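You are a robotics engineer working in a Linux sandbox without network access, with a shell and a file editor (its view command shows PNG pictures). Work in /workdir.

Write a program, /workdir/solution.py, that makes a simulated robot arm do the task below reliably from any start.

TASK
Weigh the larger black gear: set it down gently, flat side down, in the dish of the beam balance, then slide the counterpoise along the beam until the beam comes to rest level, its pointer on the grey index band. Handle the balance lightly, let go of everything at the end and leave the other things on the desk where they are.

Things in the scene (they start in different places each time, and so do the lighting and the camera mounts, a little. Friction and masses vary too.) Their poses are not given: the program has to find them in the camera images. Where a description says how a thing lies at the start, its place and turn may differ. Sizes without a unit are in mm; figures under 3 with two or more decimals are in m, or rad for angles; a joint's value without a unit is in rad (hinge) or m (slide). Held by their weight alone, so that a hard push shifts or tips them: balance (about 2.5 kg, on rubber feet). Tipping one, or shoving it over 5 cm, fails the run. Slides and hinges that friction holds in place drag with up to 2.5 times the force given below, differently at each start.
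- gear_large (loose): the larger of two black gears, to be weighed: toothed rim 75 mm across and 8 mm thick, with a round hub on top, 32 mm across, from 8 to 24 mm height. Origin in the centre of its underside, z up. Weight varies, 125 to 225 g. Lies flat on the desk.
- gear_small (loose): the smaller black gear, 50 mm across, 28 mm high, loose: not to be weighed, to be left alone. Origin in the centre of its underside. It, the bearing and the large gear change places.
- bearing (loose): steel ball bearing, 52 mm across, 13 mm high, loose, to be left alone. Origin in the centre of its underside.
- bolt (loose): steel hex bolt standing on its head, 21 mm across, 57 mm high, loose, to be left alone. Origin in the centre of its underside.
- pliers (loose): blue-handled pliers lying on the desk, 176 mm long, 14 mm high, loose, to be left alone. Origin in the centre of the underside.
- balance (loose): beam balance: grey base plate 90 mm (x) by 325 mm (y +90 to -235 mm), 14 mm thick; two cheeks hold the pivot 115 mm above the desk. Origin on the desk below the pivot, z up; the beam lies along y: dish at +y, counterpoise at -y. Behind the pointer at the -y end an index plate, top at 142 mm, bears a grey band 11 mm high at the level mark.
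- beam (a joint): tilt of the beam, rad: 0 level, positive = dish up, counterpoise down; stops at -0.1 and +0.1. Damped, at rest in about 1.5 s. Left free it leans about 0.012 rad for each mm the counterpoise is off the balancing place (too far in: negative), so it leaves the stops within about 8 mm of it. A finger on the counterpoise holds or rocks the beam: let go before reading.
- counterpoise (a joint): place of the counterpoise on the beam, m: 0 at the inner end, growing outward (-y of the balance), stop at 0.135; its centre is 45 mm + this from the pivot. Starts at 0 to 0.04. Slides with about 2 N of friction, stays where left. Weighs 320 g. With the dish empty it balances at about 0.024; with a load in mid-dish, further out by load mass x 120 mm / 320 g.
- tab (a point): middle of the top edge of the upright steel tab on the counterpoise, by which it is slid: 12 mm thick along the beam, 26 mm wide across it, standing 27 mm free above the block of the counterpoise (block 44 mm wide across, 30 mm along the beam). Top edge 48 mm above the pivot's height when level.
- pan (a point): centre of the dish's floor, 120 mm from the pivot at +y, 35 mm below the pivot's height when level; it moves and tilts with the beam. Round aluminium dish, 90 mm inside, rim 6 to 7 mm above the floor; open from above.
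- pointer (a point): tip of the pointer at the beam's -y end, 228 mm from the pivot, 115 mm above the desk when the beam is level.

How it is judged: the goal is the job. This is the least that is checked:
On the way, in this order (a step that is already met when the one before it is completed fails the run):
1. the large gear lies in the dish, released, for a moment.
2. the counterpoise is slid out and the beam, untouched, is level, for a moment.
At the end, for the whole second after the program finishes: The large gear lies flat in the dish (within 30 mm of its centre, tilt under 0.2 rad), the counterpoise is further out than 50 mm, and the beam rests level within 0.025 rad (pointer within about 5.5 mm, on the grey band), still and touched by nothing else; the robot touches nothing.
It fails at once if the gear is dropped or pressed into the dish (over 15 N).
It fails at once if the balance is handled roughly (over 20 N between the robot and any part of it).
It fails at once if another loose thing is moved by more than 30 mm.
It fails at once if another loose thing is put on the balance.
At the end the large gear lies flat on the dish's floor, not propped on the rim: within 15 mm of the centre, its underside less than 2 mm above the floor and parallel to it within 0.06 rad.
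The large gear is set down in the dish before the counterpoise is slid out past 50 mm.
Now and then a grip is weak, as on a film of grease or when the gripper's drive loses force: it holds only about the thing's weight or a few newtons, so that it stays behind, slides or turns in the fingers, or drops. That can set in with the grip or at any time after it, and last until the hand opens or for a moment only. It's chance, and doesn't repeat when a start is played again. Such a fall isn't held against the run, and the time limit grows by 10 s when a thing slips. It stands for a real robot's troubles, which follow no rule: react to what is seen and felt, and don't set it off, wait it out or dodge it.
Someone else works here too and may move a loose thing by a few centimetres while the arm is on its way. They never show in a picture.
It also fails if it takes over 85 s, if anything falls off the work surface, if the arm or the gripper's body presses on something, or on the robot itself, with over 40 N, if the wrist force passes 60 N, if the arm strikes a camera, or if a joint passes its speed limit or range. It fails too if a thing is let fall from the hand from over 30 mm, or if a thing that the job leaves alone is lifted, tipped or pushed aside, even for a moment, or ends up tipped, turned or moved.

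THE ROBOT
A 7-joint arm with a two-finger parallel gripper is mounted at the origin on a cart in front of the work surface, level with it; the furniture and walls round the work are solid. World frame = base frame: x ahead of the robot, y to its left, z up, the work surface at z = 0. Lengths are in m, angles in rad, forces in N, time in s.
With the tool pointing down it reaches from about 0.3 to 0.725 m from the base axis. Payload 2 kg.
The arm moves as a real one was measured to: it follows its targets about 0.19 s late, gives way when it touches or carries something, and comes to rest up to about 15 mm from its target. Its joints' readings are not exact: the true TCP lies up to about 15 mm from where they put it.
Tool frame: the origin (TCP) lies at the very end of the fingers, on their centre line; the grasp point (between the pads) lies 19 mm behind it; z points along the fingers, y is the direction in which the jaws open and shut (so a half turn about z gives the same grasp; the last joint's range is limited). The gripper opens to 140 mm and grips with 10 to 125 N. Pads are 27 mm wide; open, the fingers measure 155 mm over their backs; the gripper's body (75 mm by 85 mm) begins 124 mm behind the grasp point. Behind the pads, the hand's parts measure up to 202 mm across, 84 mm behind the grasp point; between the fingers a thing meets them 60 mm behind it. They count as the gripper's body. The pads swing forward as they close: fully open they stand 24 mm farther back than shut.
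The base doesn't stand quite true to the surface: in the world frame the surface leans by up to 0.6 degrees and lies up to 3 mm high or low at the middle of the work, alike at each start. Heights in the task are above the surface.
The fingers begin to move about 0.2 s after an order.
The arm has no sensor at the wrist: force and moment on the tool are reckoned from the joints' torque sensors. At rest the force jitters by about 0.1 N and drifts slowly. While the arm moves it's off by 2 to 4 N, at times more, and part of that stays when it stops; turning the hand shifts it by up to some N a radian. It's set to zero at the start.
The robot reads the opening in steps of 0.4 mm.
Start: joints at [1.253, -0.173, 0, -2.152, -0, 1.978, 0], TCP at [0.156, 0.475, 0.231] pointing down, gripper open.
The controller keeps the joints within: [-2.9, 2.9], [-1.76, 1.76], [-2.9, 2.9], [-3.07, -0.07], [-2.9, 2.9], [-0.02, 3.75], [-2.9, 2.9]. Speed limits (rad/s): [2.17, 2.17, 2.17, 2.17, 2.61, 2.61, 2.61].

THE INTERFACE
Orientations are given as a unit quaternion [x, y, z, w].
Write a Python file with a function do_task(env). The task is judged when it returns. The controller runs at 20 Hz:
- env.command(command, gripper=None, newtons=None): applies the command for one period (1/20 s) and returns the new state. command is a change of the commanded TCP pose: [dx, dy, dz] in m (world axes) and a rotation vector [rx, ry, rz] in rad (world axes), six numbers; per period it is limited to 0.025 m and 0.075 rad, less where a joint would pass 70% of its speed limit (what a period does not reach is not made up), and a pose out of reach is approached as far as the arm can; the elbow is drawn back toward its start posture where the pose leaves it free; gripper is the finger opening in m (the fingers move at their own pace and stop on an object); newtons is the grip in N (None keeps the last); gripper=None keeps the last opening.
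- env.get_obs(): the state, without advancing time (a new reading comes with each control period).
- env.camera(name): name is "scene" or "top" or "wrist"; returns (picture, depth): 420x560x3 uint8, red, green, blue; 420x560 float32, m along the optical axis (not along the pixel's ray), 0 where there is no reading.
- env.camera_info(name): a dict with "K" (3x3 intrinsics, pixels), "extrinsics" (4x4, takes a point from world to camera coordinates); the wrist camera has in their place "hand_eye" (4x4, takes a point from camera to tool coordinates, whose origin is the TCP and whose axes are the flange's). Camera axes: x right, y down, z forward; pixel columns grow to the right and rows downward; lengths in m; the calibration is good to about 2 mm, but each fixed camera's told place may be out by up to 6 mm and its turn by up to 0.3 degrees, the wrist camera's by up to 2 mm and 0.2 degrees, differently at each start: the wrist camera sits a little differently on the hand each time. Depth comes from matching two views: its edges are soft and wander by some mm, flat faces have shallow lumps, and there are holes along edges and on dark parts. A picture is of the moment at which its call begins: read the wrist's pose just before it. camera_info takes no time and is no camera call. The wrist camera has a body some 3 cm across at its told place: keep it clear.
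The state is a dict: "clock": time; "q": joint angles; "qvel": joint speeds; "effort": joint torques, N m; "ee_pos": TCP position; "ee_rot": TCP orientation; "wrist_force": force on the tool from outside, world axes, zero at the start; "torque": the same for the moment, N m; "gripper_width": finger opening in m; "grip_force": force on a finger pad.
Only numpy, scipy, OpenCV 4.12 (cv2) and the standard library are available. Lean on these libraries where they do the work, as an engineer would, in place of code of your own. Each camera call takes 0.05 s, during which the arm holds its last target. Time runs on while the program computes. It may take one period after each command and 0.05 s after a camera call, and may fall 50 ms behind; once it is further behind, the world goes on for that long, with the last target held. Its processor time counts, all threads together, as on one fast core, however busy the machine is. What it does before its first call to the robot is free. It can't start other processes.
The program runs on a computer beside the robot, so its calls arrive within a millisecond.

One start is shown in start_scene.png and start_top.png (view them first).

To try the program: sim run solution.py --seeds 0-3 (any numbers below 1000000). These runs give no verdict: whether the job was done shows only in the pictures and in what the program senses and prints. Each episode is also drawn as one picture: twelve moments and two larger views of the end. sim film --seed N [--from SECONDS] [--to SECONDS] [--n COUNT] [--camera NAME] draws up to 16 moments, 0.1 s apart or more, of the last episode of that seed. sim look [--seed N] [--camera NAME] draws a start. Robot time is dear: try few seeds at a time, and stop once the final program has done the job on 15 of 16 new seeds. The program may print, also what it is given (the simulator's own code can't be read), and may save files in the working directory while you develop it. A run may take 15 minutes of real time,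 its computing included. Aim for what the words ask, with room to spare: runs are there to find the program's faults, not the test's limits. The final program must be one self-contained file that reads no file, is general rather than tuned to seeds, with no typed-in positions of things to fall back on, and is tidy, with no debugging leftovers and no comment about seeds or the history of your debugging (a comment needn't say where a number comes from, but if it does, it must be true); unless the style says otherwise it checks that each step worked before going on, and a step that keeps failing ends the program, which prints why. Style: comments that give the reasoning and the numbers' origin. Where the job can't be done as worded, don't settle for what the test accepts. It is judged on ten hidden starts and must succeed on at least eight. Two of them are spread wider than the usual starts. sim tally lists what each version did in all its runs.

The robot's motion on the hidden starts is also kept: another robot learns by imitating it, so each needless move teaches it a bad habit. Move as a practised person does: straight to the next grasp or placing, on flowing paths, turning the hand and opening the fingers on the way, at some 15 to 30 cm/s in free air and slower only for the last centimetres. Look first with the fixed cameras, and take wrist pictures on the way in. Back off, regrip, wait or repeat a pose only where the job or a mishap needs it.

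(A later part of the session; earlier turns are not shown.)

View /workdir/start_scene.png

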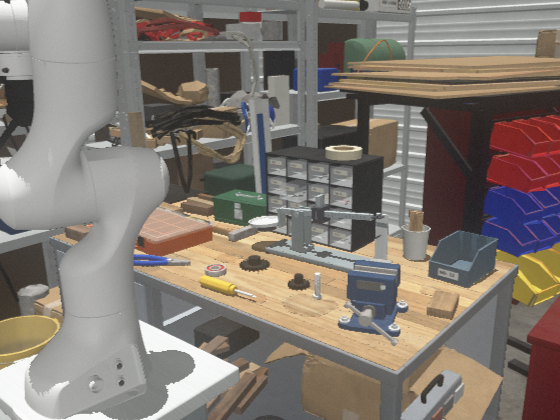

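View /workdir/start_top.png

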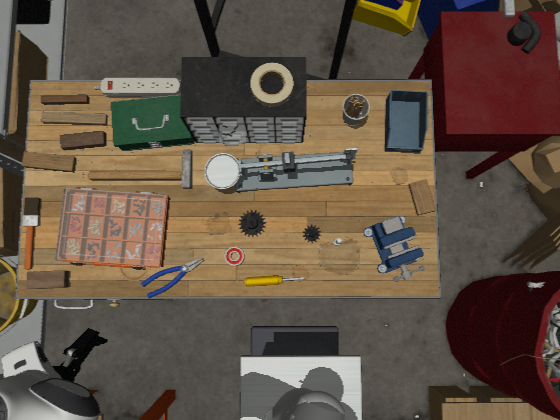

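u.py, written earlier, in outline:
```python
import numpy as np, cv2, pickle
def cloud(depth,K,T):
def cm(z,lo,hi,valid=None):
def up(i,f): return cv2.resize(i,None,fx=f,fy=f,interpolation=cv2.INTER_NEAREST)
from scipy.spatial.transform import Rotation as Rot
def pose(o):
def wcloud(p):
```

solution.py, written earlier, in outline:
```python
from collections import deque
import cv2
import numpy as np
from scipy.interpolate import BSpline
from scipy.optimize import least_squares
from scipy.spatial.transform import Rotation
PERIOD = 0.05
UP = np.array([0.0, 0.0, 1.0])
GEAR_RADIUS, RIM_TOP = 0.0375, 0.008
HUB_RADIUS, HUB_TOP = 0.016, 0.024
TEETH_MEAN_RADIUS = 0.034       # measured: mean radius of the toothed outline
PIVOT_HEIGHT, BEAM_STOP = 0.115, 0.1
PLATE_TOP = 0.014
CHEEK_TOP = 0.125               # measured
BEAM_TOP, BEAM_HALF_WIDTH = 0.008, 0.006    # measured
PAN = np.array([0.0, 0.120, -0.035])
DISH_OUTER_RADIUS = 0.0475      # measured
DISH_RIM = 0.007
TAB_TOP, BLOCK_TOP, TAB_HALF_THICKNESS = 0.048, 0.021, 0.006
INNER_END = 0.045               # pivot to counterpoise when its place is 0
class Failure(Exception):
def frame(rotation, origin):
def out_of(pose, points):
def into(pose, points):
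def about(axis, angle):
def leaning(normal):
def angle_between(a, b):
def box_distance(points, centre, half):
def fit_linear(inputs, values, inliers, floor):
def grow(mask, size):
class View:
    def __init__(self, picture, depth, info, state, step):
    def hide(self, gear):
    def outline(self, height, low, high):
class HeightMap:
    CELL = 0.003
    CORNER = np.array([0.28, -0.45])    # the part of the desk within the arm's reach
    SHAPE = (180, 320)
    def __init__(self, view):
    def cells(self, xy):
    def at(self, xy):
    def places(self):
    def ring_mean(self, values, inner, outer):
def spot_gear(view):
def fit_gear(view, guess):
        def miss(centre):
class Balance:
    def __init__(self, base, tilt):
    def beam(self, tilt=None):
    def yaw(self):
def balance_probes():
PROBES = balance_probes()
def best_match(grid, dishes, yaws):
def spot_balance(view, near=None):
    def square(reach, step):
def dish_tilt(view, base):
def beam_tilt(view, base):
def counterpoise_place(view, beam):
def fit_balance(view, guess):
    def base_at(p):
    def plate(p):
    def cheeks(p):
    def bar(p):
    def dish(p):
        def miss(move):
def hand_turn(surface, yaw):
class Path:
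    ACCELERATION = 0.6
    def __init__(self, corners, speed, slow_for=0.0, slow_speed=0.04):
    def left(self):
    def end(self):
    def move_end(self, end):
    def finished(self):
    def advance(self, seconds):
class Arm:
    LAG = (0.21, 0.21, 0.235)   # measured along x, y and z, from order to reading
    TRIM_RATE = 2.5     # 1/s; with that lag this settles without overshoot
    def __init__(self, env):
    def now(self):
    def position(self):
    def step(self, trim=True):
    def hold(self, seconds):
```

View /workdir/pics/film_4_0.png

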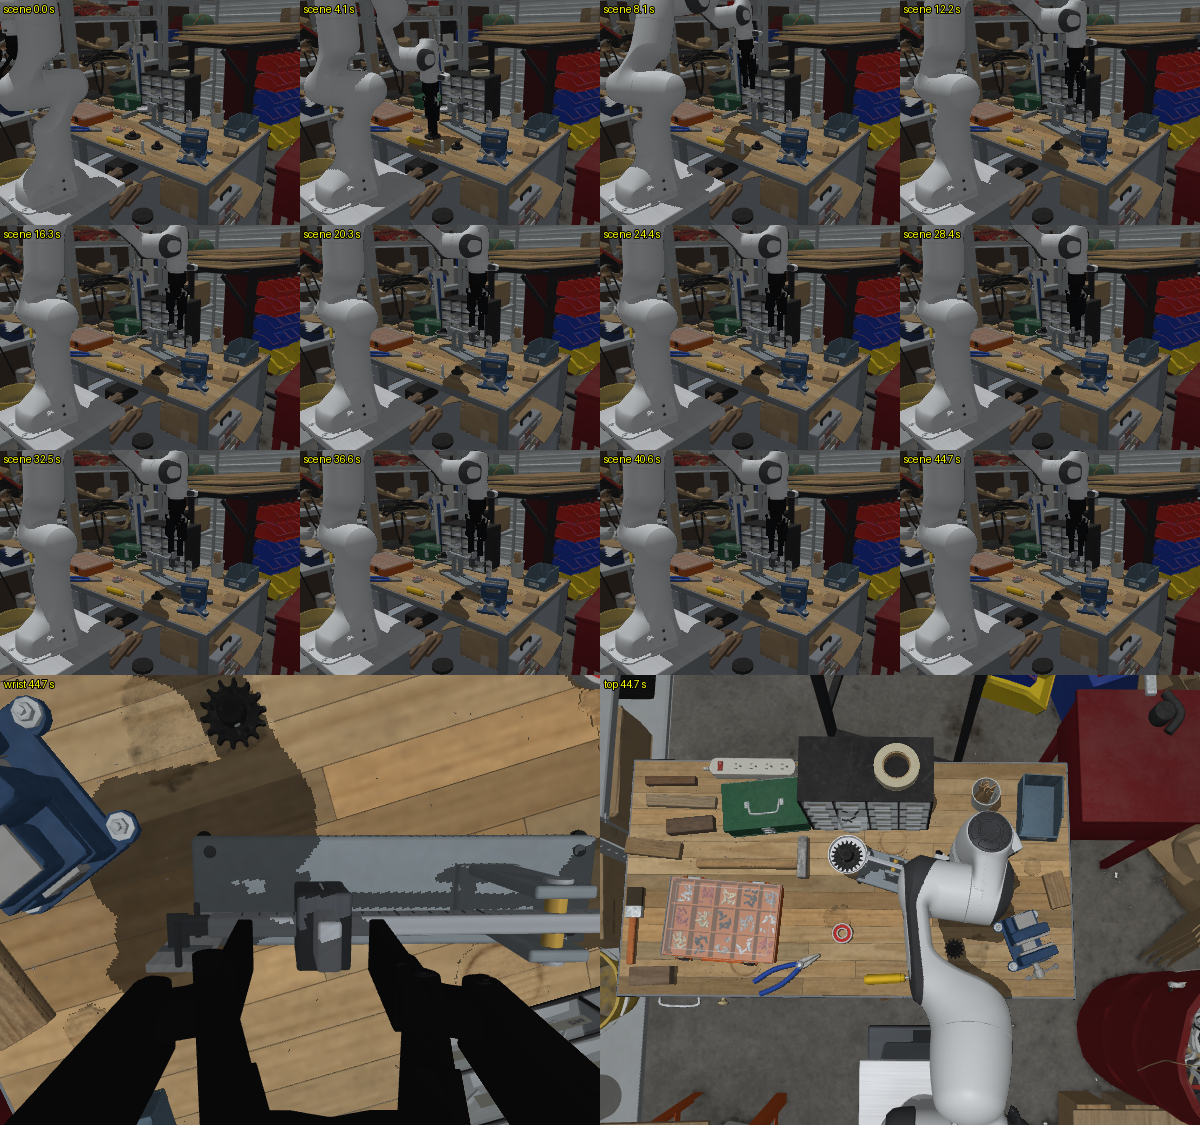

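```bash
cd /workdir; cat > kin.py <<'E'
from u import *
DH=[(0,.333,0),(0,0,-np.pi/2),(0,.316,np.pi/2),(.0825,0,np.pi/2),(-.0825,.384,-np.pi/2),(0,0,np.pi/2),(.088,0,np.pi/2)]
def frames(q):
    T=np.eye(4);F=[]
    for (a,d,al),t in zip(DH,q):
        ca,sa,c,s=np.cos(al),np.sin(al),np.cos(t),np.sin(t)
        T=T@np.array([[c,-s,0,a],[s*ca,c*ca,-sa,-d*sa],[s*sa,c*sa,ca,d*ca],[0,0,0,1]]);F.append(T)
    return F
def jac(q,p):
    return np.array([np.r_[np.cross(T[:3,2],p-T[:3,3]),T[:3,2]] for T in frames(q)]).T
E
cat > a6.py <<'E'
from kin import *
log,pics=pickle.load(open('d/ex1.pk','rb'))
for i in (0,100,300): print(np.linalg.inv(frames(log[i][0]['q'])[-1])@pose(log[i][0]))
t=np.array([l[0]['clock'] for l in log]);q=np.array([l[0]['q'] for l in log]);qv=np.array([l[0]['qvel'] for l in log])
E=np.array([np.r_[l[1]-l[0]['ee_pos'],(Rot.from_quat(l[2])*Rot.from_quat(l[0]['ee_rot']).inv()).as_rotvec()] for l in log])
J=np.array([jac(l[0]['q'],l[0]['ee_pos']) for l in log])
# joint error with q3's taken as the free one
dq=np.array([np.linalg.solve(j[:,[0,1,3,4,5,6]],e) for j,e in zip(J,E)])
ims=[]
for k,jn in enumerate([0,1,3,4,5,6]):
    ims.append(scat(qv[:,jn]*.1,(dq[:,k]-.2*qv[:,jn]),(-.05,.05),(-.04,.04),s=6000))
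cv2.imwrite('t.png',np.vstack([np.hstack(ims[:3]),np.hstack(ims[3:])]))
for i in list(range(66,96))+list(range(104,150,2)): print('%.2f'%t[i],(dq[i]*1e3).round(1),(qv[i]*1e3).round())
E
python3 a6.py
```

View /workdir/t.png

```text
[[ 1.      0.     -0.      0.    ]
 [-0.      1.     -0.     -0.    ]
 [-0.      0.      1.      0.3509]
 [ 0.      0.      0.      1.    ]]
[[ 1.      0.     -0.     -0.    ]
 [-0.      1.     -0.     -0.    ]
 [ 0.      0.      1.      0.3509]
 [ 0.      0.      0.      1.    ]]
[[ 1.     -0.     -0.      0.    ]
 [ 0.      1.     -0.     -0.    ]
 [ 0.      0.      1.      0.3509]
 [ 0.      0.      0.      1.    ]]
3.45 [ 0.7 10.2  4.5 15.6 16.7  3.6] [-92.   7.  92.   0.  26.  -0.   0.]
3.50 [ 0.6 10.2  4.5 15.8 16.8  2.5] [-90.   7.  89.   0.  24.  -1.  -0.]
3.60 [ 0.3 10.3  4.2 16.1 17.3  0.4] [-80.   6.  80.  -1.  19.  -0.   0.]
3.65 [ 0.1 11.2  3.1 16.5 19.4 -0.6] [-64.   5.  62.   1.  16.   1.   0.]
3.70 [-0.3 13.4  0.3 17.  24.4 -1.6] [-64.   7.  63.   1.  18.   3.  -0.]
3.75 [-0.9 17.1 -4.4 17.6 32.6 -2.9] [-69.  13.  67.   1.  22.  17.  -0.]
3.80 [ -1.8  22.1 -11.3  18.3  44.   -4.5] [-71.  28.  69.  -1.  24.  38.   0.]
3.85 [ -2.8  28.  -20.2  19.2  57.8  -6.3] [-71.  54.  68.   1.  29.  71.  -1.]
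3.90 [ -3.8  34.  -30.7  20.1  73.   -8.3] [-72.  88.  64. -11.  33. 128.   0.]
3.95 [ -4.8  40.1 -40.8  21.   87.3 -10.5] [-71. 123.  62. -53.  37. 213.  -0.]
4.00 [ -5.6  46.2 -49.   22.   99.4 -13. ] [ -69.  158.   58. -106.   41.  301.   -0.]
4.05 [ -6.1  52.  -54.1  23.2 108.4 -15.7] [ -68.  197.   53. -156.   44.  381.   -0.]
4.10 [ -6.4  57.1 -56.   24.5 113.8 -18.6] [ -66.  237.   51. -196.   49.  448.   -7.]
4.15 [ -6.3  60.8 -54.7  25.8 115.5 -20.9] [ -65.  275.   48. -220.   56.  496.  -22.]
4.20 [ -5.9  62.7 -50.8  26.9 113.4 -22.7] [ -64.  307.   48. -229.   63.  522.  -34.]
4.25 [ -5.3  62.2 -45.   27.8 107.8 -23.9] [ -63.  331.   47. -220.   68.  527.  -43.]
4.30 [ -4.5  59.  -38.3  28.2  99.  -24.6] [ -62.  344.   49. -200.   70.  507.  -47.]
4.35 [ -3.7  52.9 -31.3  28.3  87.7 -24.8] [ -62.  341.   51. -169.   70.  465.  -48.]
4.40 [ -2.9  44.3 -24.8  27.7  74.7 -24.6] [ -62.  324.   54. -133.   66.  407.  -47.]
4.45 [ -2.2  33.9 -19.3  26.7  61.2 -24. ] [-63. 293.  57. -95.  59. 335. -43.]
4.50 [ -1.8  22.7 -15.2  25.4  48.4 -23.2] [-63. 250.  59. -58.  50. 257. -35.]
4.55 [ -1.4  12.1 -12.8  24.1  37.9 -22.4] [-64. 200.  61. -26.  40. 177. -27.]
4.60 [ -1.2   3.8 -12.   23.   30.9 -21.7] [-63. 144.  63.   1.  29. 104. -20.]
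4.65 [ -1.1  -1.8 -11.9  22.3  26.6 -21.3] [-62.  85.  62.  -2.  21.  63. -15.]
4.70 [ -1.   -4.8 -11.9  21.8  24.5 -21. ] [-63.  36.  62.  -0.  15.  27. -11.]
4.75 [ -0.9  -5.6 -11.9  21.5  23.8 -20.8] [-62.   1.  61.  -0.  11.   2.  -9.]
4.80 [ -0.8  -5.6 -11.9  21.3  23.5 -20.7] [-61.   3.  60.  -0.  11.  12.  -7.]
4.85 [ -0.7  -5.5 -11.9  21.2  23.2 -20.6] [-60.   1.  59.  -1.   9.   8.  -7.]
4.90 [ -0.6  -5.5 -11.9  21.2  23.1 -20.5] [-59.  -0.  58.   0.   8.   2.  -6.]
4.95 [ -0.5  -5.4 -11.9  21.1  23.  -20.4] [-58.   0.  56.   1.   7.   1.  -6.]
5.50 [ -0.4  -5.5 -11.8  21.2  22.6 -20.5] [-30.  -0.  29.   0.   4.  -0.  -3.]
5.60 [ -0.2 -13.   -9.3  20.1  12.5 -19.7] [-28.   1.  27.   1.   2.  -0.  -1.]
5.70 [ -0.1 -35.9  -1.8  17.1 -17.8 -17.7] [-38.  -2.  40.   2.   0.   0.   0.]
5.80 [  0.2 -72.2  10.   12.4 -69.7 -14.6] [-44. -60.  45.  31.  -0.   0.   0.]
5.90 [   0.7 -108.    22.4    7.1 -125.1  -11. ] [ -46. -186.   51.  133.   -1. -309.   -0.]
6.00 [   1.4 -126.3   31.5    3.3 -150.8   -7.9] [ -45. -328.   55.  253.    1. -603.   -0.]
6.10 [   2.1 -119.8   37.     2.1 -148.8   -6.2] [ -43. -416.   56.  329.    1. -731.   -0.]
6.20 [   2.5  -93.4   36.7    2.8 -125.5   -5.9] [ -39. -424.   53.  341.   -1. -711.    0.]
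6.30 [  2.3 -59.3  28.4   4.3 -89.6  -6.4] [ -36. -355.   49.  288.    1. -566.   -0.]
6.40 [  1.4 -29.1  14.2   5.8 -52.8  -7.2] [ -33. -243.   42.  182.    0. -352.   -1.]
6.50 [  0.6  -9.9   3.6   7.1 -29.1  -7.9] [ -31. -119.   36.   64.    0. -138.   -0.]
6.60 [  1.6   4.9   9.1   9.  -22.4  -4.3] [-29. -11.  32.  -1.  -0. -14.   0.]
6.70 [  5.6  30.9  33.8  12.4 -20.4   9.1] [-28.   9.  34.  -0.   1.  -0.   0.]
6.80 [ 12.6  76.5  77.   17.7 -17.7  34.5] [-27.  75.  45.  73.   3.  -1.   0.]
6.90 [ 20.6 131.2 128.   22.3 -15.4  64.7] [-19. 232.  65. 257.  38.   0. 146.]
7.00 [ 26.1 182.3 176.9  25.3 -17.2  87.5] [ -0. 437.  87. 483.  52.   1. 291.]
7.10 [ 27.7 219.6 218.1  26.5 -27.2 101.6] [  0. 643. 109. 707.  55.   1. 400.]
7.20 [ 26.1 237.  247.4  25.7 -46.6 107.1] [  0. 809. 112. 899.  47. -24. 462.]
7.30 [ 22.8 233.3 259.5  23.8 -65.1 104.1] [   0.  908.  100. 1051.   37. -150.  476.]
7.40 [ 19.  210.9 250.7  21.3 -76.   93.6] [   2.  921.   78. 1110.   29. -230.  444.]
7.50 [ 15.1 173.5 220.6  18.9 -78.3  77.2] [  22.  849.   38. 1056.   21. -259.  375.]
7.60 [ 11.1 126.3 172.2  17.3 -71.9  57.3] [  28.  703.   16.  893.   15. -239.  282.]
7.70 [  7.6  77.3 115.3  16.4 -59.3  38.1] [  19.  506.    8.  648.    6. -182.  181.]
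```

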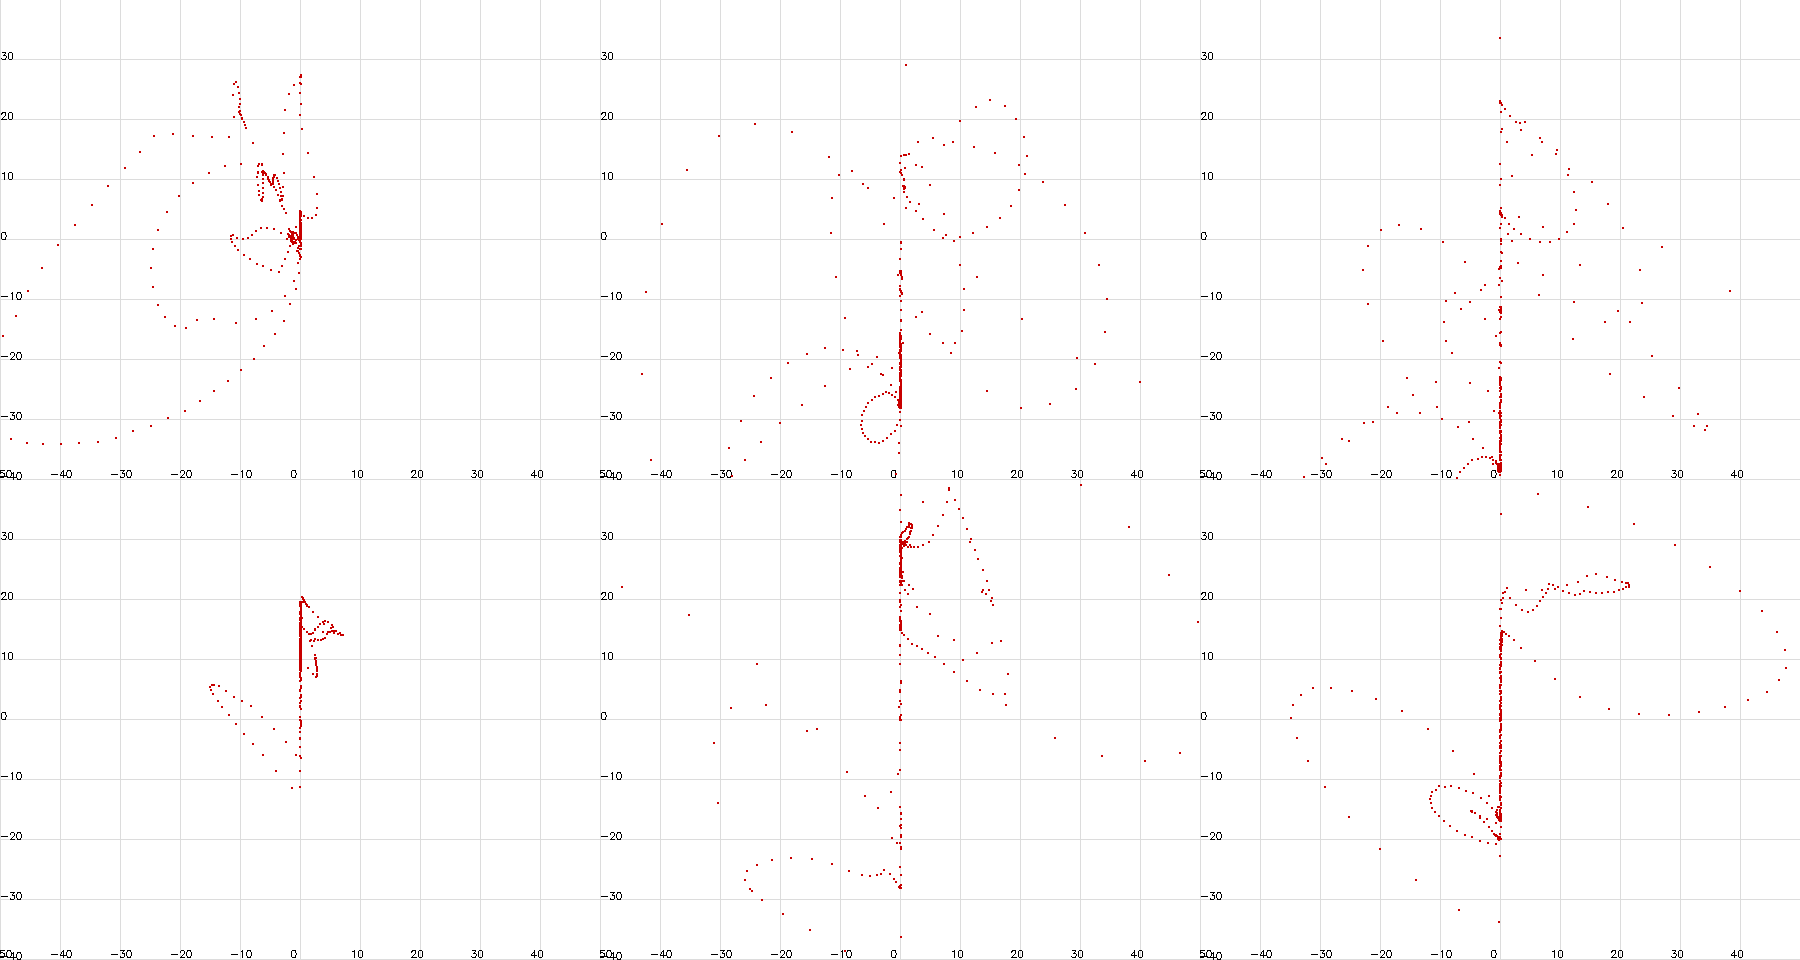

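```bash
cd /workdir; cat > sur.py <<'E'
from kin import *
MS=[4.97,.647,3.229,3.588,1.226,1.667,.736,1.2]
CM=[(0,0,-.05),(0,-.029,.003),(.028,.039,-.067),(-.053,.104,.027),(-.012,.041,-.038),(.06,-.014,-.01),(.01,0,.062),(0,0,.18)]
def mass(F):
    M=np.zeros((7,7));Z=np.array([T[:3,2] for T in F]);O=np.array([T[:3,3] for T in F])
    for i,(m,c) in enumerate(zip(MS,CM)):
        k=min(i,6);p=F[k][:3,:3]@c+F[k][:3,3];Jv=np.cross(Z,p-O);Jv[k+1:]=0;W=Z.copy();W[k+1:]=0
        M+=m*Jv@Jv.T+m*.005*W@W.T
    return M
def fk(q):
    F=frames(q);p=F[-1][:3,3]+.3509*F[-1][:3,2];Z=np.array([T[:3,2] for T in F]);O=np.array([T[:3,3] for T in F])
    return F,p,F[-1][:3,:3],np.c_[np.cross(Z,p-O),Z].T
Q0=np.array([1.253,-.1743,0,-2.1509,0,1.9785,0])
def ik(q,p,R,kn):
    for it in range(3):
        F,pp,RR,J=fk(q);e=np.r_[p-pp,Rot.from_matrix(R@RR.T).as_rotvec()];Ji=np.linalg.pinv(J);q=q+Ji@e
        if it==0: q=q+(np.eye(7)-Ji@J)[:,2]*(-q[2]*kn)
    return q
# Kq7 D7 fc7 kx dx arm delay kr
P0=np.r_[40,30,50,25,35,25,10, 8,9,9,7,5,4,2, .5,.7,.5,.6,.5,.4,.3, 400,40,.15,.05,10]
class Dyn:
    def __init__(s,P,q=Q0): s.P=P;s.q=q.copy();s.v=np.zeros(7);s.h=[q.copy()]*6;s.f=np.zeros(3)
    def tick(s,qc,n=5):
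        P=s.P;s.h=s.h[1:]+[qc];F,p,R,J=fk(s.q);M=mass(F)+P[23]*np.eye(7)
        Jf=jac(s.q,F[-1][:3,3]+.107*F[-1][:3,2])
        K=np.diag(P[:7])+P[21]*Jf[:3].T@Jf[:3]+P[25]*Jf[3:].T@Jf[3:];D=np.diag(P[7:14])+P[22]*Jf[:3].T@Jf[:3];dt=.05/n
        H=np.array(s.h)
        for i in range(n):
            x=np.clip(4+(i+1)/n-P[24]/.05,0,4.999);k=int(x);c=H[k]+(x-k)*(H[k+1]-H[k])
            b=M@s.v+dt*(K@(c-s.q)+J[:3].T@(s.f(p+J[:3]@s.v*dt*i) if callable(s.f) else s.f));v=s.v;A=M+dt*D+dt*dt*K
            v=v.copy()
            for _ in range(6):
                for j in range(7):
                    r=b[j]-A[j]@v+A[j,j]*v[j];f=dt*P[14+j];v[j]=(r-f if r>f else r+f if r<-f else 0)/A[j,j]
            s.v=v;s.q=s.q+dt*v
        return s.q
if __name__=='__main__':
    log,pics=pickle.load(open('d/ex1.pk','rb'))
    tk=np.array([round(l[0]['clock']*20) for l in log]);qm=np.array([l[0]['q'] for l in log])
    best=None
    for kn in (.015,.02,.025,.03,.04,.05):
        q=Q0;QC=[]
        for l in log: q=ik(q,l[1],Rot.from_quat(l[2]).as_matrix(),kn);QC.append(q)
        QC=np.array(QC);e=np.abs(QC[:-4,2]-qm[4:,2]).mean();print(kn,e)
        if best is None or e<best[0]:best=(e,QC)
    # take the elbow from the measurement, solve the rest
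    QC=[];q=Q0.copy()
    for i,l in enumerate(log):
        q=q.copy();q[2]=np.interp(tk[i]+4,tk,qm[:,2])
        for it in range(3):
            F,pp,RR,J=fk(q);e=np.r_[l[1]-pp,Rot.from_matrix(Rot.from_quat(l[2]).as_matrix()@RR.T).as_rotvec()];idx=[0,1,3,4,5,6];q[idx]+=np.linalg.solve(J[:,idx],e)
        QC.append(q)
    QC=np.array(QC);N=380
    def res(x):
        d=Dyn(P0*np.exp(x));out=[];t=0;last=Q0
        for i in range(N):
            while t<tk[i]-1: d.tick(last,3);t+=1
            q=d.tick(QC[i],3);t+=1;last=QC[i];_,p,R,_=fk(q)
            out.append(np.r_[p-log[i][0]['ee_pos'],.2*Rot.from_matrix(R@Rot.from_quat(log[i][0]['ee_rot']).as_matrix().T).as_rotvec()])
        return np.r_[np.ravel(out)*1e3,x*1.5]
    from scipy.optimize import least_squares
    from multiprocessing import Pool
    with Pool(4) as pool:
        def jj(x):
            r=pool.map(res,[x]+[x+.02*e for e in np.eye(len(x))]);return (np.array(r[1:])-r[0]).T/.02
        f=least_squares(res,np.zeros(len(P0)),jj,max_nfev=18)
    P=P0*np.exp(f.x);print(P);print(f.fun[:N*6].reshape(-1,6).std(0),np.abs(f.fun[:N*6].reshape(-1,6)).max(0));np.save('P.npy',P)
E
sed -i 's/from multiprocessing import Pool/import multiprocessing as mp; Pool=mp.get_context("fork").Pool/' sur.py; time OPENBLAS_NUM_THREADS=1 python3 sur.py
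```

```text
0.015 0.09003124778769322
0.02 0.053818731139855816
0.025 0.029735563050669246
0.03 0.014579729095553842
0.04 0.010118447610750434
0.05 0.023708176232281577
[128.1333  23.8947  52.6825  13.1232  14.2972  27.5666  50.6115  14.779    5.0947  10.1838   3.2339   1.5591   3.7204   7.3672   0.8575   0.9471   0.2884   0.6795   0.3026   0.5006   0.7957 331.0485
  38.4892   0.1782   0.045    0.203 ]
[0.7594 0.8839 0.7083 0.4747 0.5478 0.7478] [2.6628 2.4736 2.7524 1.6299 1.5352 2.5632]

real	0m55.121s
user	2m54.366s
sys	0m0.132s
```

```bash
cd /workdir; cat > tune.py <<'E'
from sur import *
import solution as S, itertools, multiprocessing as mp
P=np.load('P.npy')
class Env:
    def __init__(s,P): s.d=Dyn(P);s.qc=Q0.copy();_,s.p,s.R,_=fk(Q0);s.t=0;s.tr=[]
    def get_obs(s):
        _,p,R,_=fk(s.d.q);return dict(clock=s.t,ee_pos=p,ee_rot=Rot.from_matrix(R).as_quat(),wrist_force=np.zeros(3),gripper_width=.05,q=s.d.q)
    def idle(s): s.d.tick(s.qc,3);s.t+=.05
    def command(s,c,gripper=None,newtons=None):
        s.p=s.p+c[:3];s.R=Rot.from_rotvec(c[3:]).as_matrix()@s.R;s.qc=ik(s.qc,s.p,s.R,.035);s.idle();return s.get_obs()
class Arm(S.Arm):
    def step(self,trim=True):
        kp,ki,tf,ts,kd,lag=self.G
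        if not hasattr(self,'m'): self.m=self.aim.copy();self.e=np.zeros(3);self.c=np.zeros(3);self.tl=self.now-.05;self.ref=self.aim.copy()
        move=self.aim+self.trim+self.c-self.sent
        move*=min(1,.0245/max(np.linalg.norm(move),1e-9))
        spin=(self.turn*self.sent_turn.inv()).as_rotvec();spin*=min(1,.074/max(np.linalg.norm(spin),1e-9))
        self.sent,self.sent_turn=self.sent+move,Rot.from_rotvec(spin)*self.sent_turn
        self.state=self.env.command(np.r_[move,spin]);dt=self.now-self.tl;self.tl=self.now
        self.aims.append((self.now,*self.aim));T,*ax=np.array(self.aims).T
        due=np.array([np.interp(self.now-lag+ts*np.linspace(-1,1,5),T,a).mean() for a in ax])
        e=due-self.position;de=(e-self.e)/dt;self.e=e
        self.trim=self.trim+ki*dt*e;self.c=self.c+(kp*e+kd*de-self.c)*tf
        self.env.tr.append(np.r_[self.now,e,self.position-self.aim,self.c+self.trim])
def run(G,P=P,ret=False):
    out=[];TR=[]
    for g,d,yaw in (((.456,.088),(.658,.188),-.28),((.5,-.04),(.6,.17),.2),((.44,.2),(.62,.12),0)):
        env=Env(P);a=Arm(env);a.G=G;I=np.eye(4);g=np.r_[g,.02];d=np.r_[d,.09];ex=np.array([np.cos(yaw),np.sin(yaw),0]);ey=np.cross(S.UP,ex);U=S.UP
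        def go(c,sp,turn,**k):
            p=S.Path([a.aim,*c],sp,**k);n=0;i0=len(env.tr)
            for _ in a.follow(p,lambda:turn):
                n+=1
                if n%4==0 and p.left>.008: env.idle();a.state=env.get_obs()
            for _ in range(8): a.step()
            t=np.array(env.tr[i0:]);out.append(np.r_[np.linalg.norm(t[-18:,1:4],axis=1).max(),np.linalg.norm(t[-4:,1:4],axis=1).max(),np.linalg.norm(t[:,1:4],axis=1).max(),np.abs(np.diff(t[:,7:10],2,axis=0)).mean()])
        T=S.hand_turn(I,yaw)
        go([g+.15*U,g+.05*U,g],.26,T)
        go([g+.045*U,g+.1*U,d-.075*ex+.035*U,d+.03*U,d+.005*U,d],.22,Rot.from_rotvec(-.1*ex)*T,slow_for=.01)
        tab=d-.18*ey+.07*U
        go([d+.05*U,d+.1*U-.02*ey,tab+.055*U,tab],.22,T)
        go([tab-.06*ey],.06,T)
        TR.append(np.array(env.tr))
    o=np.array(out)*1e3
    return TR if ret else (o.mean(0),o.max(0))
if __name__=='__main__':
    Gs=[(0,2.5,1,0,0,.21)]+list(itertools.product((.5,1,1.5,2.2),(3,5,8),(1,),(.1,),(0,.08,.16),(.22,)))
    with mp.get_context('fork').Pool(4) as p: R=p.map(run,Gs)
    for G,r in zip(Gs,R): print(G,r[0].round(1),r[1].round(1))
E
time OPENBLAS_NUM_THREADS=1 python3 tune.py
```

```text
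(0, 2.5, 1, 0, 0, 0.21) [ 8.   3.5 10.2  0.2] [14.5  8.4 15.6  0.2]
(0.5, 3, 1, 0.1, 0, 0.22) [5.5 2.4 7.6 0.3] [10.9  6.3 13.3  0.4]
(0.5, 3, 1, 0.1, 0.08, 0.22) [4.8 2.6 7.  0.5] [10.   5.8 12.1  0.7]
(0.5, 3, 1, 0.1, 0.16, 0.22) [4.6 2.7 6.7 0.9] [ 9.2  5.6 11.3  1.5]
(0.5, 5, 1, 0.1, 0, 0.22) [6.3 3.6 8.6 0.4] [11.2  6.4 12.6  0.6]
(0.5, 5, 1, 0.1, 0.08, 0.22) [4.9 2.3 6.6 0.5] [10.7  3.2 10.7  0.7]
(0.5, 5, 1, 0.1, 0.16, 0.22) [4.7 2.3 6.3 0.9] [9.7 3.8 9.8 1.5]
(0.5, 8, 1, 0.1, 0, 0.22) [32.3 28.1 33.1  2.3] [121.7 106.9 121.7   8. ]
(0.5, 8, 1, 0.1, 0.08, 0.22) [5.1 3.1 7.5 0.7] [10.   6.2 10.5  0.9]
(0.5, 8, 1, 0.1, 0.16, 0.22) [4.5 2.3 6.3 1. ] [10.3  4.2 10.3  1.5]
(1, 3, 1, 0.1, 0, 0.22) [5.3 2.6 6.6 0.5] [ 9.4  4.6 11.3  0.7]
(1, 3, 1, 0.1, 0.08, 0.22) [4.1 2.  6.1 0.7] [ 8.7  3.2 10.5  0.9]
(1, 3, 1, 0.1, 0.16, 0.22) [4.  2.1 5.6 1.2] [7.4 3.5 9.8 2.1]
(1, 5, 1, 0.1, 0, 0.22) [6.4 4.4 7.5 0.7] [10.4  7.4 10.4  0.9]
(1, 5, 1, 0.1, 0.08, 0.22) [4.5 1.8 6.1 0.8] [9.7 2.7 9.7 1. ]
(1, 5, 1, 0.1, 0.16, 0.22) [4.4 1.9 5.7 1.3] [8.1 3.  8.4 2.1]
(1, 8, 1, 0.1, 0, 0.22) [46.6 40.5 47.1  4.3] [120.3  90.5 120.3   9.8]
(1, 8, 1, 0.1, 0.08, 0.22) [5.5 2.7 6.2 1. ] [ 9.3  4.9 10.   1.5]
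(1, 8, 1, 0.1, 0.16, 0.22) [5.  2.  5.9 1.5] [9.  4.2 9.  2.5]
(1.5, 3, 1, 0.1, 0, 0.22) [6.7 3.5 7.2 1. ] [11.8  6.  11.8  1.6]
(1.5, 3, 1, 0.1, 0.08, 0.22) [5.2 2.  5.9 1.2] [8.4 3.3 8.4 2. ]
(1.5, 3, 1, 0.1, 0.16, 0.22) [6.  2.8 6.9 2.7] [ 9.9  4.3 10.5  4.4]
(1.5, 5, 1, 0.1, 0, 0.22) [10.   6.8 10.8  1.9] [17.5 11.8 17.5  3.3]
(1.5, 5, 1, 0.1, 0.08, 0.22) [6.9 2.7 7.2 1.6] [17.   7.7 17.   4. ]
(1.5, 5, 1, 0.1, 0.16, 0.22) [8.3 3.6 8.7 3.3] [19.4  8.6 19.4  5.7]
(1.5, 8, 1, 0.1, 0, 0.22) [399.8 317.4 452.1 253.3] [1536.6 1067.7 1670.1 1349.3]
(1.5, 8, 1, 0.1, 0.08, 0.22) [14.5  7.8 14.9  3.6] [30.9 22.  30.9  6.1]
(1.5, 8, 1, 0.1, 0.16, 0.22) [15.3  7.  17.7  6.3] [22.7 10.5 30.5  9.7]
(2.2, 3, 1, 0.1, 0, 0.22) [53.8 48.1 60.4 10.4] [69.1 58.6 89.4 12.9]
(2.2, 3, 1, 0.1, 0.08, 0.22) [42.1 33.8 44.  10.6] [55.8 42.1 55.8 12.8]
(2.2, 3, 1, 0.1, 0.16, 0.22) [31.1 24.2 35.3 11.5] [42.7 29.5 46.7 13.7]
(2.2, 5, 1, 0.1, 0, 0.22) [60.8 58.1 72.  11. ] [ 81.1  81.1 103.4  13.4]
(2.2, 5, 1, 0.1, 0.08, 0.22) [42.4 36.  45.3 10.6] [58.9 47.5 58.9 12.9]
(2.2, 5, 1, 0.1, 0.16, 0.22) [41.5 32.4 43.7 12.5] [51.7 38.5 58.2 14.6]
(2.2, 8, 1, 0.1, 0, 0.22) [83.5 77.7 89.1 12.3] [103.5 103.5 109.6  15.8]
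(2.2, 8, 1, 0.1, 0.08, 0.22) [64.7 51.3 71.3 12.4] [86.  74.3 99.6 15.8]
(2.2, 8, 1, 0.1, 0.16, 0.22) [48.2 37.3 54.8 13.1] [57.4 48.7 69.6 15.1]

real	0m12.574s
user	0m45.894s
sys	0m0.119s
```

```bash
cd /workdir; python3 - <<'E'
s=open('tune.py').read()
s=s.replace("kp,ki,tf,ts,kd,lag=self.G","kp,ki,tf,ts,kd,lag,mode,ff,dl=self.G")
s=s.replace('''        move=self.aim+self.trim+self.c-self.sent
''','''        if not hasattr(self,'z'): self.z=np.zeros(7);self.la=self.aim.copy();self.lt=self.turn
        q=self.state['q'];F,p,R,J=fk(q);Ji=np.linalg.pinv(J)
        tw=np.r_[self.aim-self.la,(self.turn*self.lt.inv()).as_rotvec()];self.la=self.aim.copy();self.lt=self.turn
        dq=Ji@tw+(np.eye(7)-Ji@J)[:,2]*(-q[2]*.035)
        self.z=np.clip(self.z+dq/dl,-1,1)
        Jf=jac(q,F[-1][:3,3]+.107*F[-1][:3,2]);K=np.diag(P[:7])+P[21]*Jf[:3].T@Jf[:3]
        off=ff*J@(np.linalg.solve(K,P[14:21]*self.z) if mode else P[14:21]/np.diag(K)*self.z)
        move=self.aim+self.trim+self.c+off[:3]-self.sent
''')
s=s.replace("spin=(self.turn*self.sent_turn.inv())","spin=(Rot.from_rotvec(off[3:])*self.turn*self.sent_turn.inv())")
s=s.replace("self.c+self.trim])","self.c+self.trim+off[:3]])")
s=s[:s.index("    Gs=")]+'''    Gs=list(itertools.product((0,.6),(3,),(1,),(.1,),(0,.08),(.22,),(0,1),(.8,1),(.001,.003,.008)))
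    with mp.get_context('fork').Pool(4) as p: R=p.map(run,Gs)
    for G,r in zip(Gs,R): print(G,r[0].round(1),r[1].round(1))
'''
open('tune.py','w').write(s)
E
time OPENBLAS_NUM_THREADS=1 python3 tune.py
```

```text
(0, 3, 1, 0.1, 0, 0.22, 0, 0.8, 0.001) [ 8.8  4.3 10.3  0.7] [14.5  7.7 14.5  1. ]
(0, 3, 1, 0.1, 0, 0.22, 0, 0.8, 0.003) [ 8.8  4.2 10.4  0.5] [14.7  8.1 14.7  0.8]
(0, 3, 1, 0.1, 0, 0.22, 0, 0.8, 0.008) [ 8.5  4.1 10.2  0.4] [14.4  7.8 14.4  0.6]
(0, 3, 1, 0.1, 0, 0.22, 0, 1, 0.001) [ 9.2  4.5 11.2  0.8] [15.   8.2 15.   1.2]
(0, 3, 1, 0.1, 0, 0.22, 0, 1, 0.003) [ 9.2  4.3 11.3  0.7] [14.9  8.8 14.9  0.9]
(0, 3, 1, 0.1, 0, 0.22, 0, 1, 0.008) [ 9.   4.3 11.1  0.5] [14.2  8.6 14.2  0.8]
(0, 3, 1, 0.1, 0, 0.22, 1, 0.8, 0.001) [7.1 3.2 8.6 0.5] [10.5  5.5 11.5  0.8]
(0, 3, 1, 0.1, 0, 0.22, 1, 0.8, 0.003) [7.1 3.1 8.5 0.4] [ 9.9  4.8 10.7  0.7]
(0, 3, 1, 0.1, 0, 0.22, 1, 0.8, 0.008) [7.1 3.  7.8 0.3] [9.2 4.7 9.2 0.5]
(0, 3, 1, 0.1, 0, 0.22, 1, 1, 0.001) [6.8 3.  8.4 0.6] [ 9.8  5.  10.5  0.9]
(0, 3, 1, 0.1, 0, 0.22, 1, 1, 0.003) [6.9 2.8 8.4 0.5] [9.9 4.3 9.9 0.9]
(0, 3, 1, 0.1, 0, 0.22, 1, 1, 0.008) [7.3 2.7 8.3 0.4] [9.3 4.7 9.5 0.7]
(0, 3, 1, 0.1, 0.08, 0.22, 0, 0.8, 0.001) [7.7 4.  9.6 0.9] [13.7  9.1 13.7  1.2]
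(0, 3, 1, 0.1, 0.08, 0.22, 0, 0.8, 0.003) [7.8 3.9 9.7 0.7] [13.4  9.8 13.4  0.9]
(0, 3, 1, 0.1, 0.08, 0.22, 0, 0.8, 0.008) [7.6 3.9 9.4 0.6] [12.3  9.3 12.3  0.8]
(0, 3, 1, 0.1, 0.08, 0.22, 0, 1, 0.001) [ 8.2  4.2 10.4  1. ] [14.5  9.6 14.5  1.4]
(0, 3, 1, 0.1, 0.08, 0.22, 0, 1, 0.003) [ 8.3  4.  10.5  0.8] [13.9 10.5 13.9  1.1]
(0, 3, 1, 0.1, 0.08, 0.22, 0, 1, 0.008) [ 8.1  4.  10.2  0.6] [12.9  9.8 12.9  0.9]
(0, 3, 1, 0.1, 0.08, 0.22, 1, 0.8, 0.001) [6.5 3.6 8.2 0.7] [ 9.6  5.7 11.5  1. ]
(0, 3, 1, 0.1, 0.08, 0.22, 1, 0.8, 0.003) [6.5 3.5 7.9 0.6] [ 9.5  6.  10.4  0.9]
(0, 3, 1, 0.1, 0.08, 0.22, 1, 0.8, 0.008) [6.7 3.4 7.6 0.5] [8.8 6.6 9.7 0.7]
(0, 3, 1, 0.1, 0.08, 0.22, 1, 1, 0.001) [6.4 3.4 8.  0.8] [ 9.9  5.  10.7  1.2]
(0, 3, 1, 0.1, 0.08, 0.22, 1, 1, 0.003) [6.6 3.4 7.7 0.7] [9.8 5.7 9.9 1. ]
(0, 3, 1, 0.1, 0.08, 0.22, 1, 1, 0.008) [6.7 3.1 7.4 0.6] [9.  6.1 9.  0.8]
(0.6, 3, 1, 0.1, 0, 0.22, 0, 0.8, 0.001) [6.1 2.7 7.5 0.8] [10.5  5.6 10.5  1.1]
(0.6, 3, 1, 0.1, 0, 0.22, 0, 0.8, 0.003) [6.1 2.5 7.3 0.6] [10.5  6.2 10.5  0.9]
(0.6, 3, 1, 0.1, 0, 0.22, 0, 0.8, 0.008) [5.8 2.5 7.7 0.5] [9.5 5.3 9.5 0.7]
(0.6, 3, 1, 0.1, 0, 0.22, 0, 1, 0.001) [6.4 2.7 8.1 0.9] [11.3  5.7 11.3  1.3]
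(0.6, 3, 1, 0.1, 0, 0.22, 0, 1, 0.003) [6.4 2.5 8.  0.7] [11.2  6.4 11.2  1. ]
(0.6, 3, 1, 0.1, 0, 0.22, 0, 1, 0.008) [6.1 2.4 8.3 0.6] [10.1  5.7 10.5  0.8]
(0.6, 3, 1, 0.1, 0, 0.22, 1, 0.8, 0.001) [5.  2.1 6.6 0.6] [8.4 4.1 9.  0.9]
(0.6, 3, 1, 0.1, 0, 0.22, 1, 0.8, 0.003) [4.9 2.2 6.3 0.5] [8.2 3.9 8.2 0.9]
(0.6, 3, 1, 0.1, 0, 0.22, 1, 0.8, 0.008) [5.1 2.3 6.2 0.4] [7.3 3.9 8.5 0.6]
(0.6, 3, 1, 0.1, 0, 0.22, 1, 1, 0.001) [4.8 2.2 6.6 0.7] [8.5 4.7 8.9 1.1]
(0.6, 3, 1, 0.1, 0, 0.22, 1, 1, 0.003) [4.8 2.2 6.1 0.6] [8.1 3.6 8.1 1. ]
(0.6, 3, 1, 0.1, 0, 0.22, 1, 1, 0.008) [5.3 2.2 6.2 0.5] [8.  4.1 9.3 0.7]
(0.6, 3, 1, 0.1, 0.08, 0.22, 0, 0.8, 0.001) [5.6 2.5 7.3 1. ] [10.3  4.9 11.1  1.4]
(0.6, 3, 1, 0.1, 0.08, 0.22, 0, 0.8, 0.003) [5.6 2.5 7.  0.8] [10.   5.8 10.   1.1]
(0.6, 3, 1, 0.1, 0.08, 0.22, 0, 0.8, 0.008) [5.2 2.5 6.9 0.6] [9.  5.1 9.  1. ]
(0.6, 3, 1, 0.1, 0.08, 0.22, 0, 1, 0.001) [6.  2.5 8.  1.1] [10.9  5.5 11.5  1.6]
(0.6, 3, 1, 0.1, 0.08, 0.22, 0, 1, 0.003) [5.9 2.5 7.6 0.9] [10.3  6.6 10.3  1.3]
(0.6, 3, 1, 0.1, 0.08, 0.22, 0, 1, 0.008) [5.6 2.5 7.5 0.7] [9.4 5.6 9.4 1. ]
(0.6, 3, 1, 0.1, 0.08, 0.22, 1, 0.8, 0.001) [4.5 2.3 6.1 0.8] [8.1 4.  9.3 1.2]
(0.6, 3, 1, 0.1, 0.08, 0.22, 1, 0.8, 0.003) [4.3 2.2 5.5 0.7] [7.7 3.4 8.2 1.1]
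(0.6, 3, 1, 0.1, 0.08, 0.22, 1, 0.8, 0.008) [4.4 2.2 5.3 0.6] [6.5 3.3 7.6 0.9]
(0.6, 3, 1, 0.1, 0.08, 0.22, 1, 1, 0.001) [4.5 2.2 6.  0.9] [8.2 3.8 8.6 1.3]
(0.6, 3, 1, 0.1, 0.08, 0.22, 1, 1, 0.003) [4.5 2.2 5.5 0.8] [7.7 3.3 7.7 1.2]
(0.6, 3, 1, 0.1, 0.08, 0.22, 1, 1, 0.008) [4.6 1.9 5.1 0.7] [6.7 3.3 6.9 1. ]

real	0m24.315s
user	1m29.547s
sys	0m0.102s
```

```bash
cd /workdir; cat > a7.py <<'E'
from tune import *
ims=[]
for G in [(1,3,1,.1,.08,.22,1,0,.008),(.6,3,1,.1,.08,.22,1,1,.008),(0,0,1,.1,0,.22,1,1,.005)]:
    TR=run(G,ret=True);row=[]
    for t in TR[:2]:
        im=np.full((400,1000,3),255,np.uint8)
        for y in range(0,400,20): cv2.line(im,(0,y),(1000,y),(230,)*3 if y!=200 else (0,0,0))
        for k,c in enumerate([(0,0,255),(0,160,0),(255,0,0)]):
            cv2.polylines(im,[np.c_[t[:,0]*80,200-t[:,1+k]*2e4].astype(np.int32)],False,c,2)
            cv2.polylines(im,[np.c_[t[:,0]*80,200+t[:,4+k]*2e3].astype(np.int32)],False,c,1)
        row.append(im)
    ims.append(np.hstack(row))
cv2.imwrite('t.png',np.vstack(ims))
E
python3 a7.py
```

View /workdir/t.png

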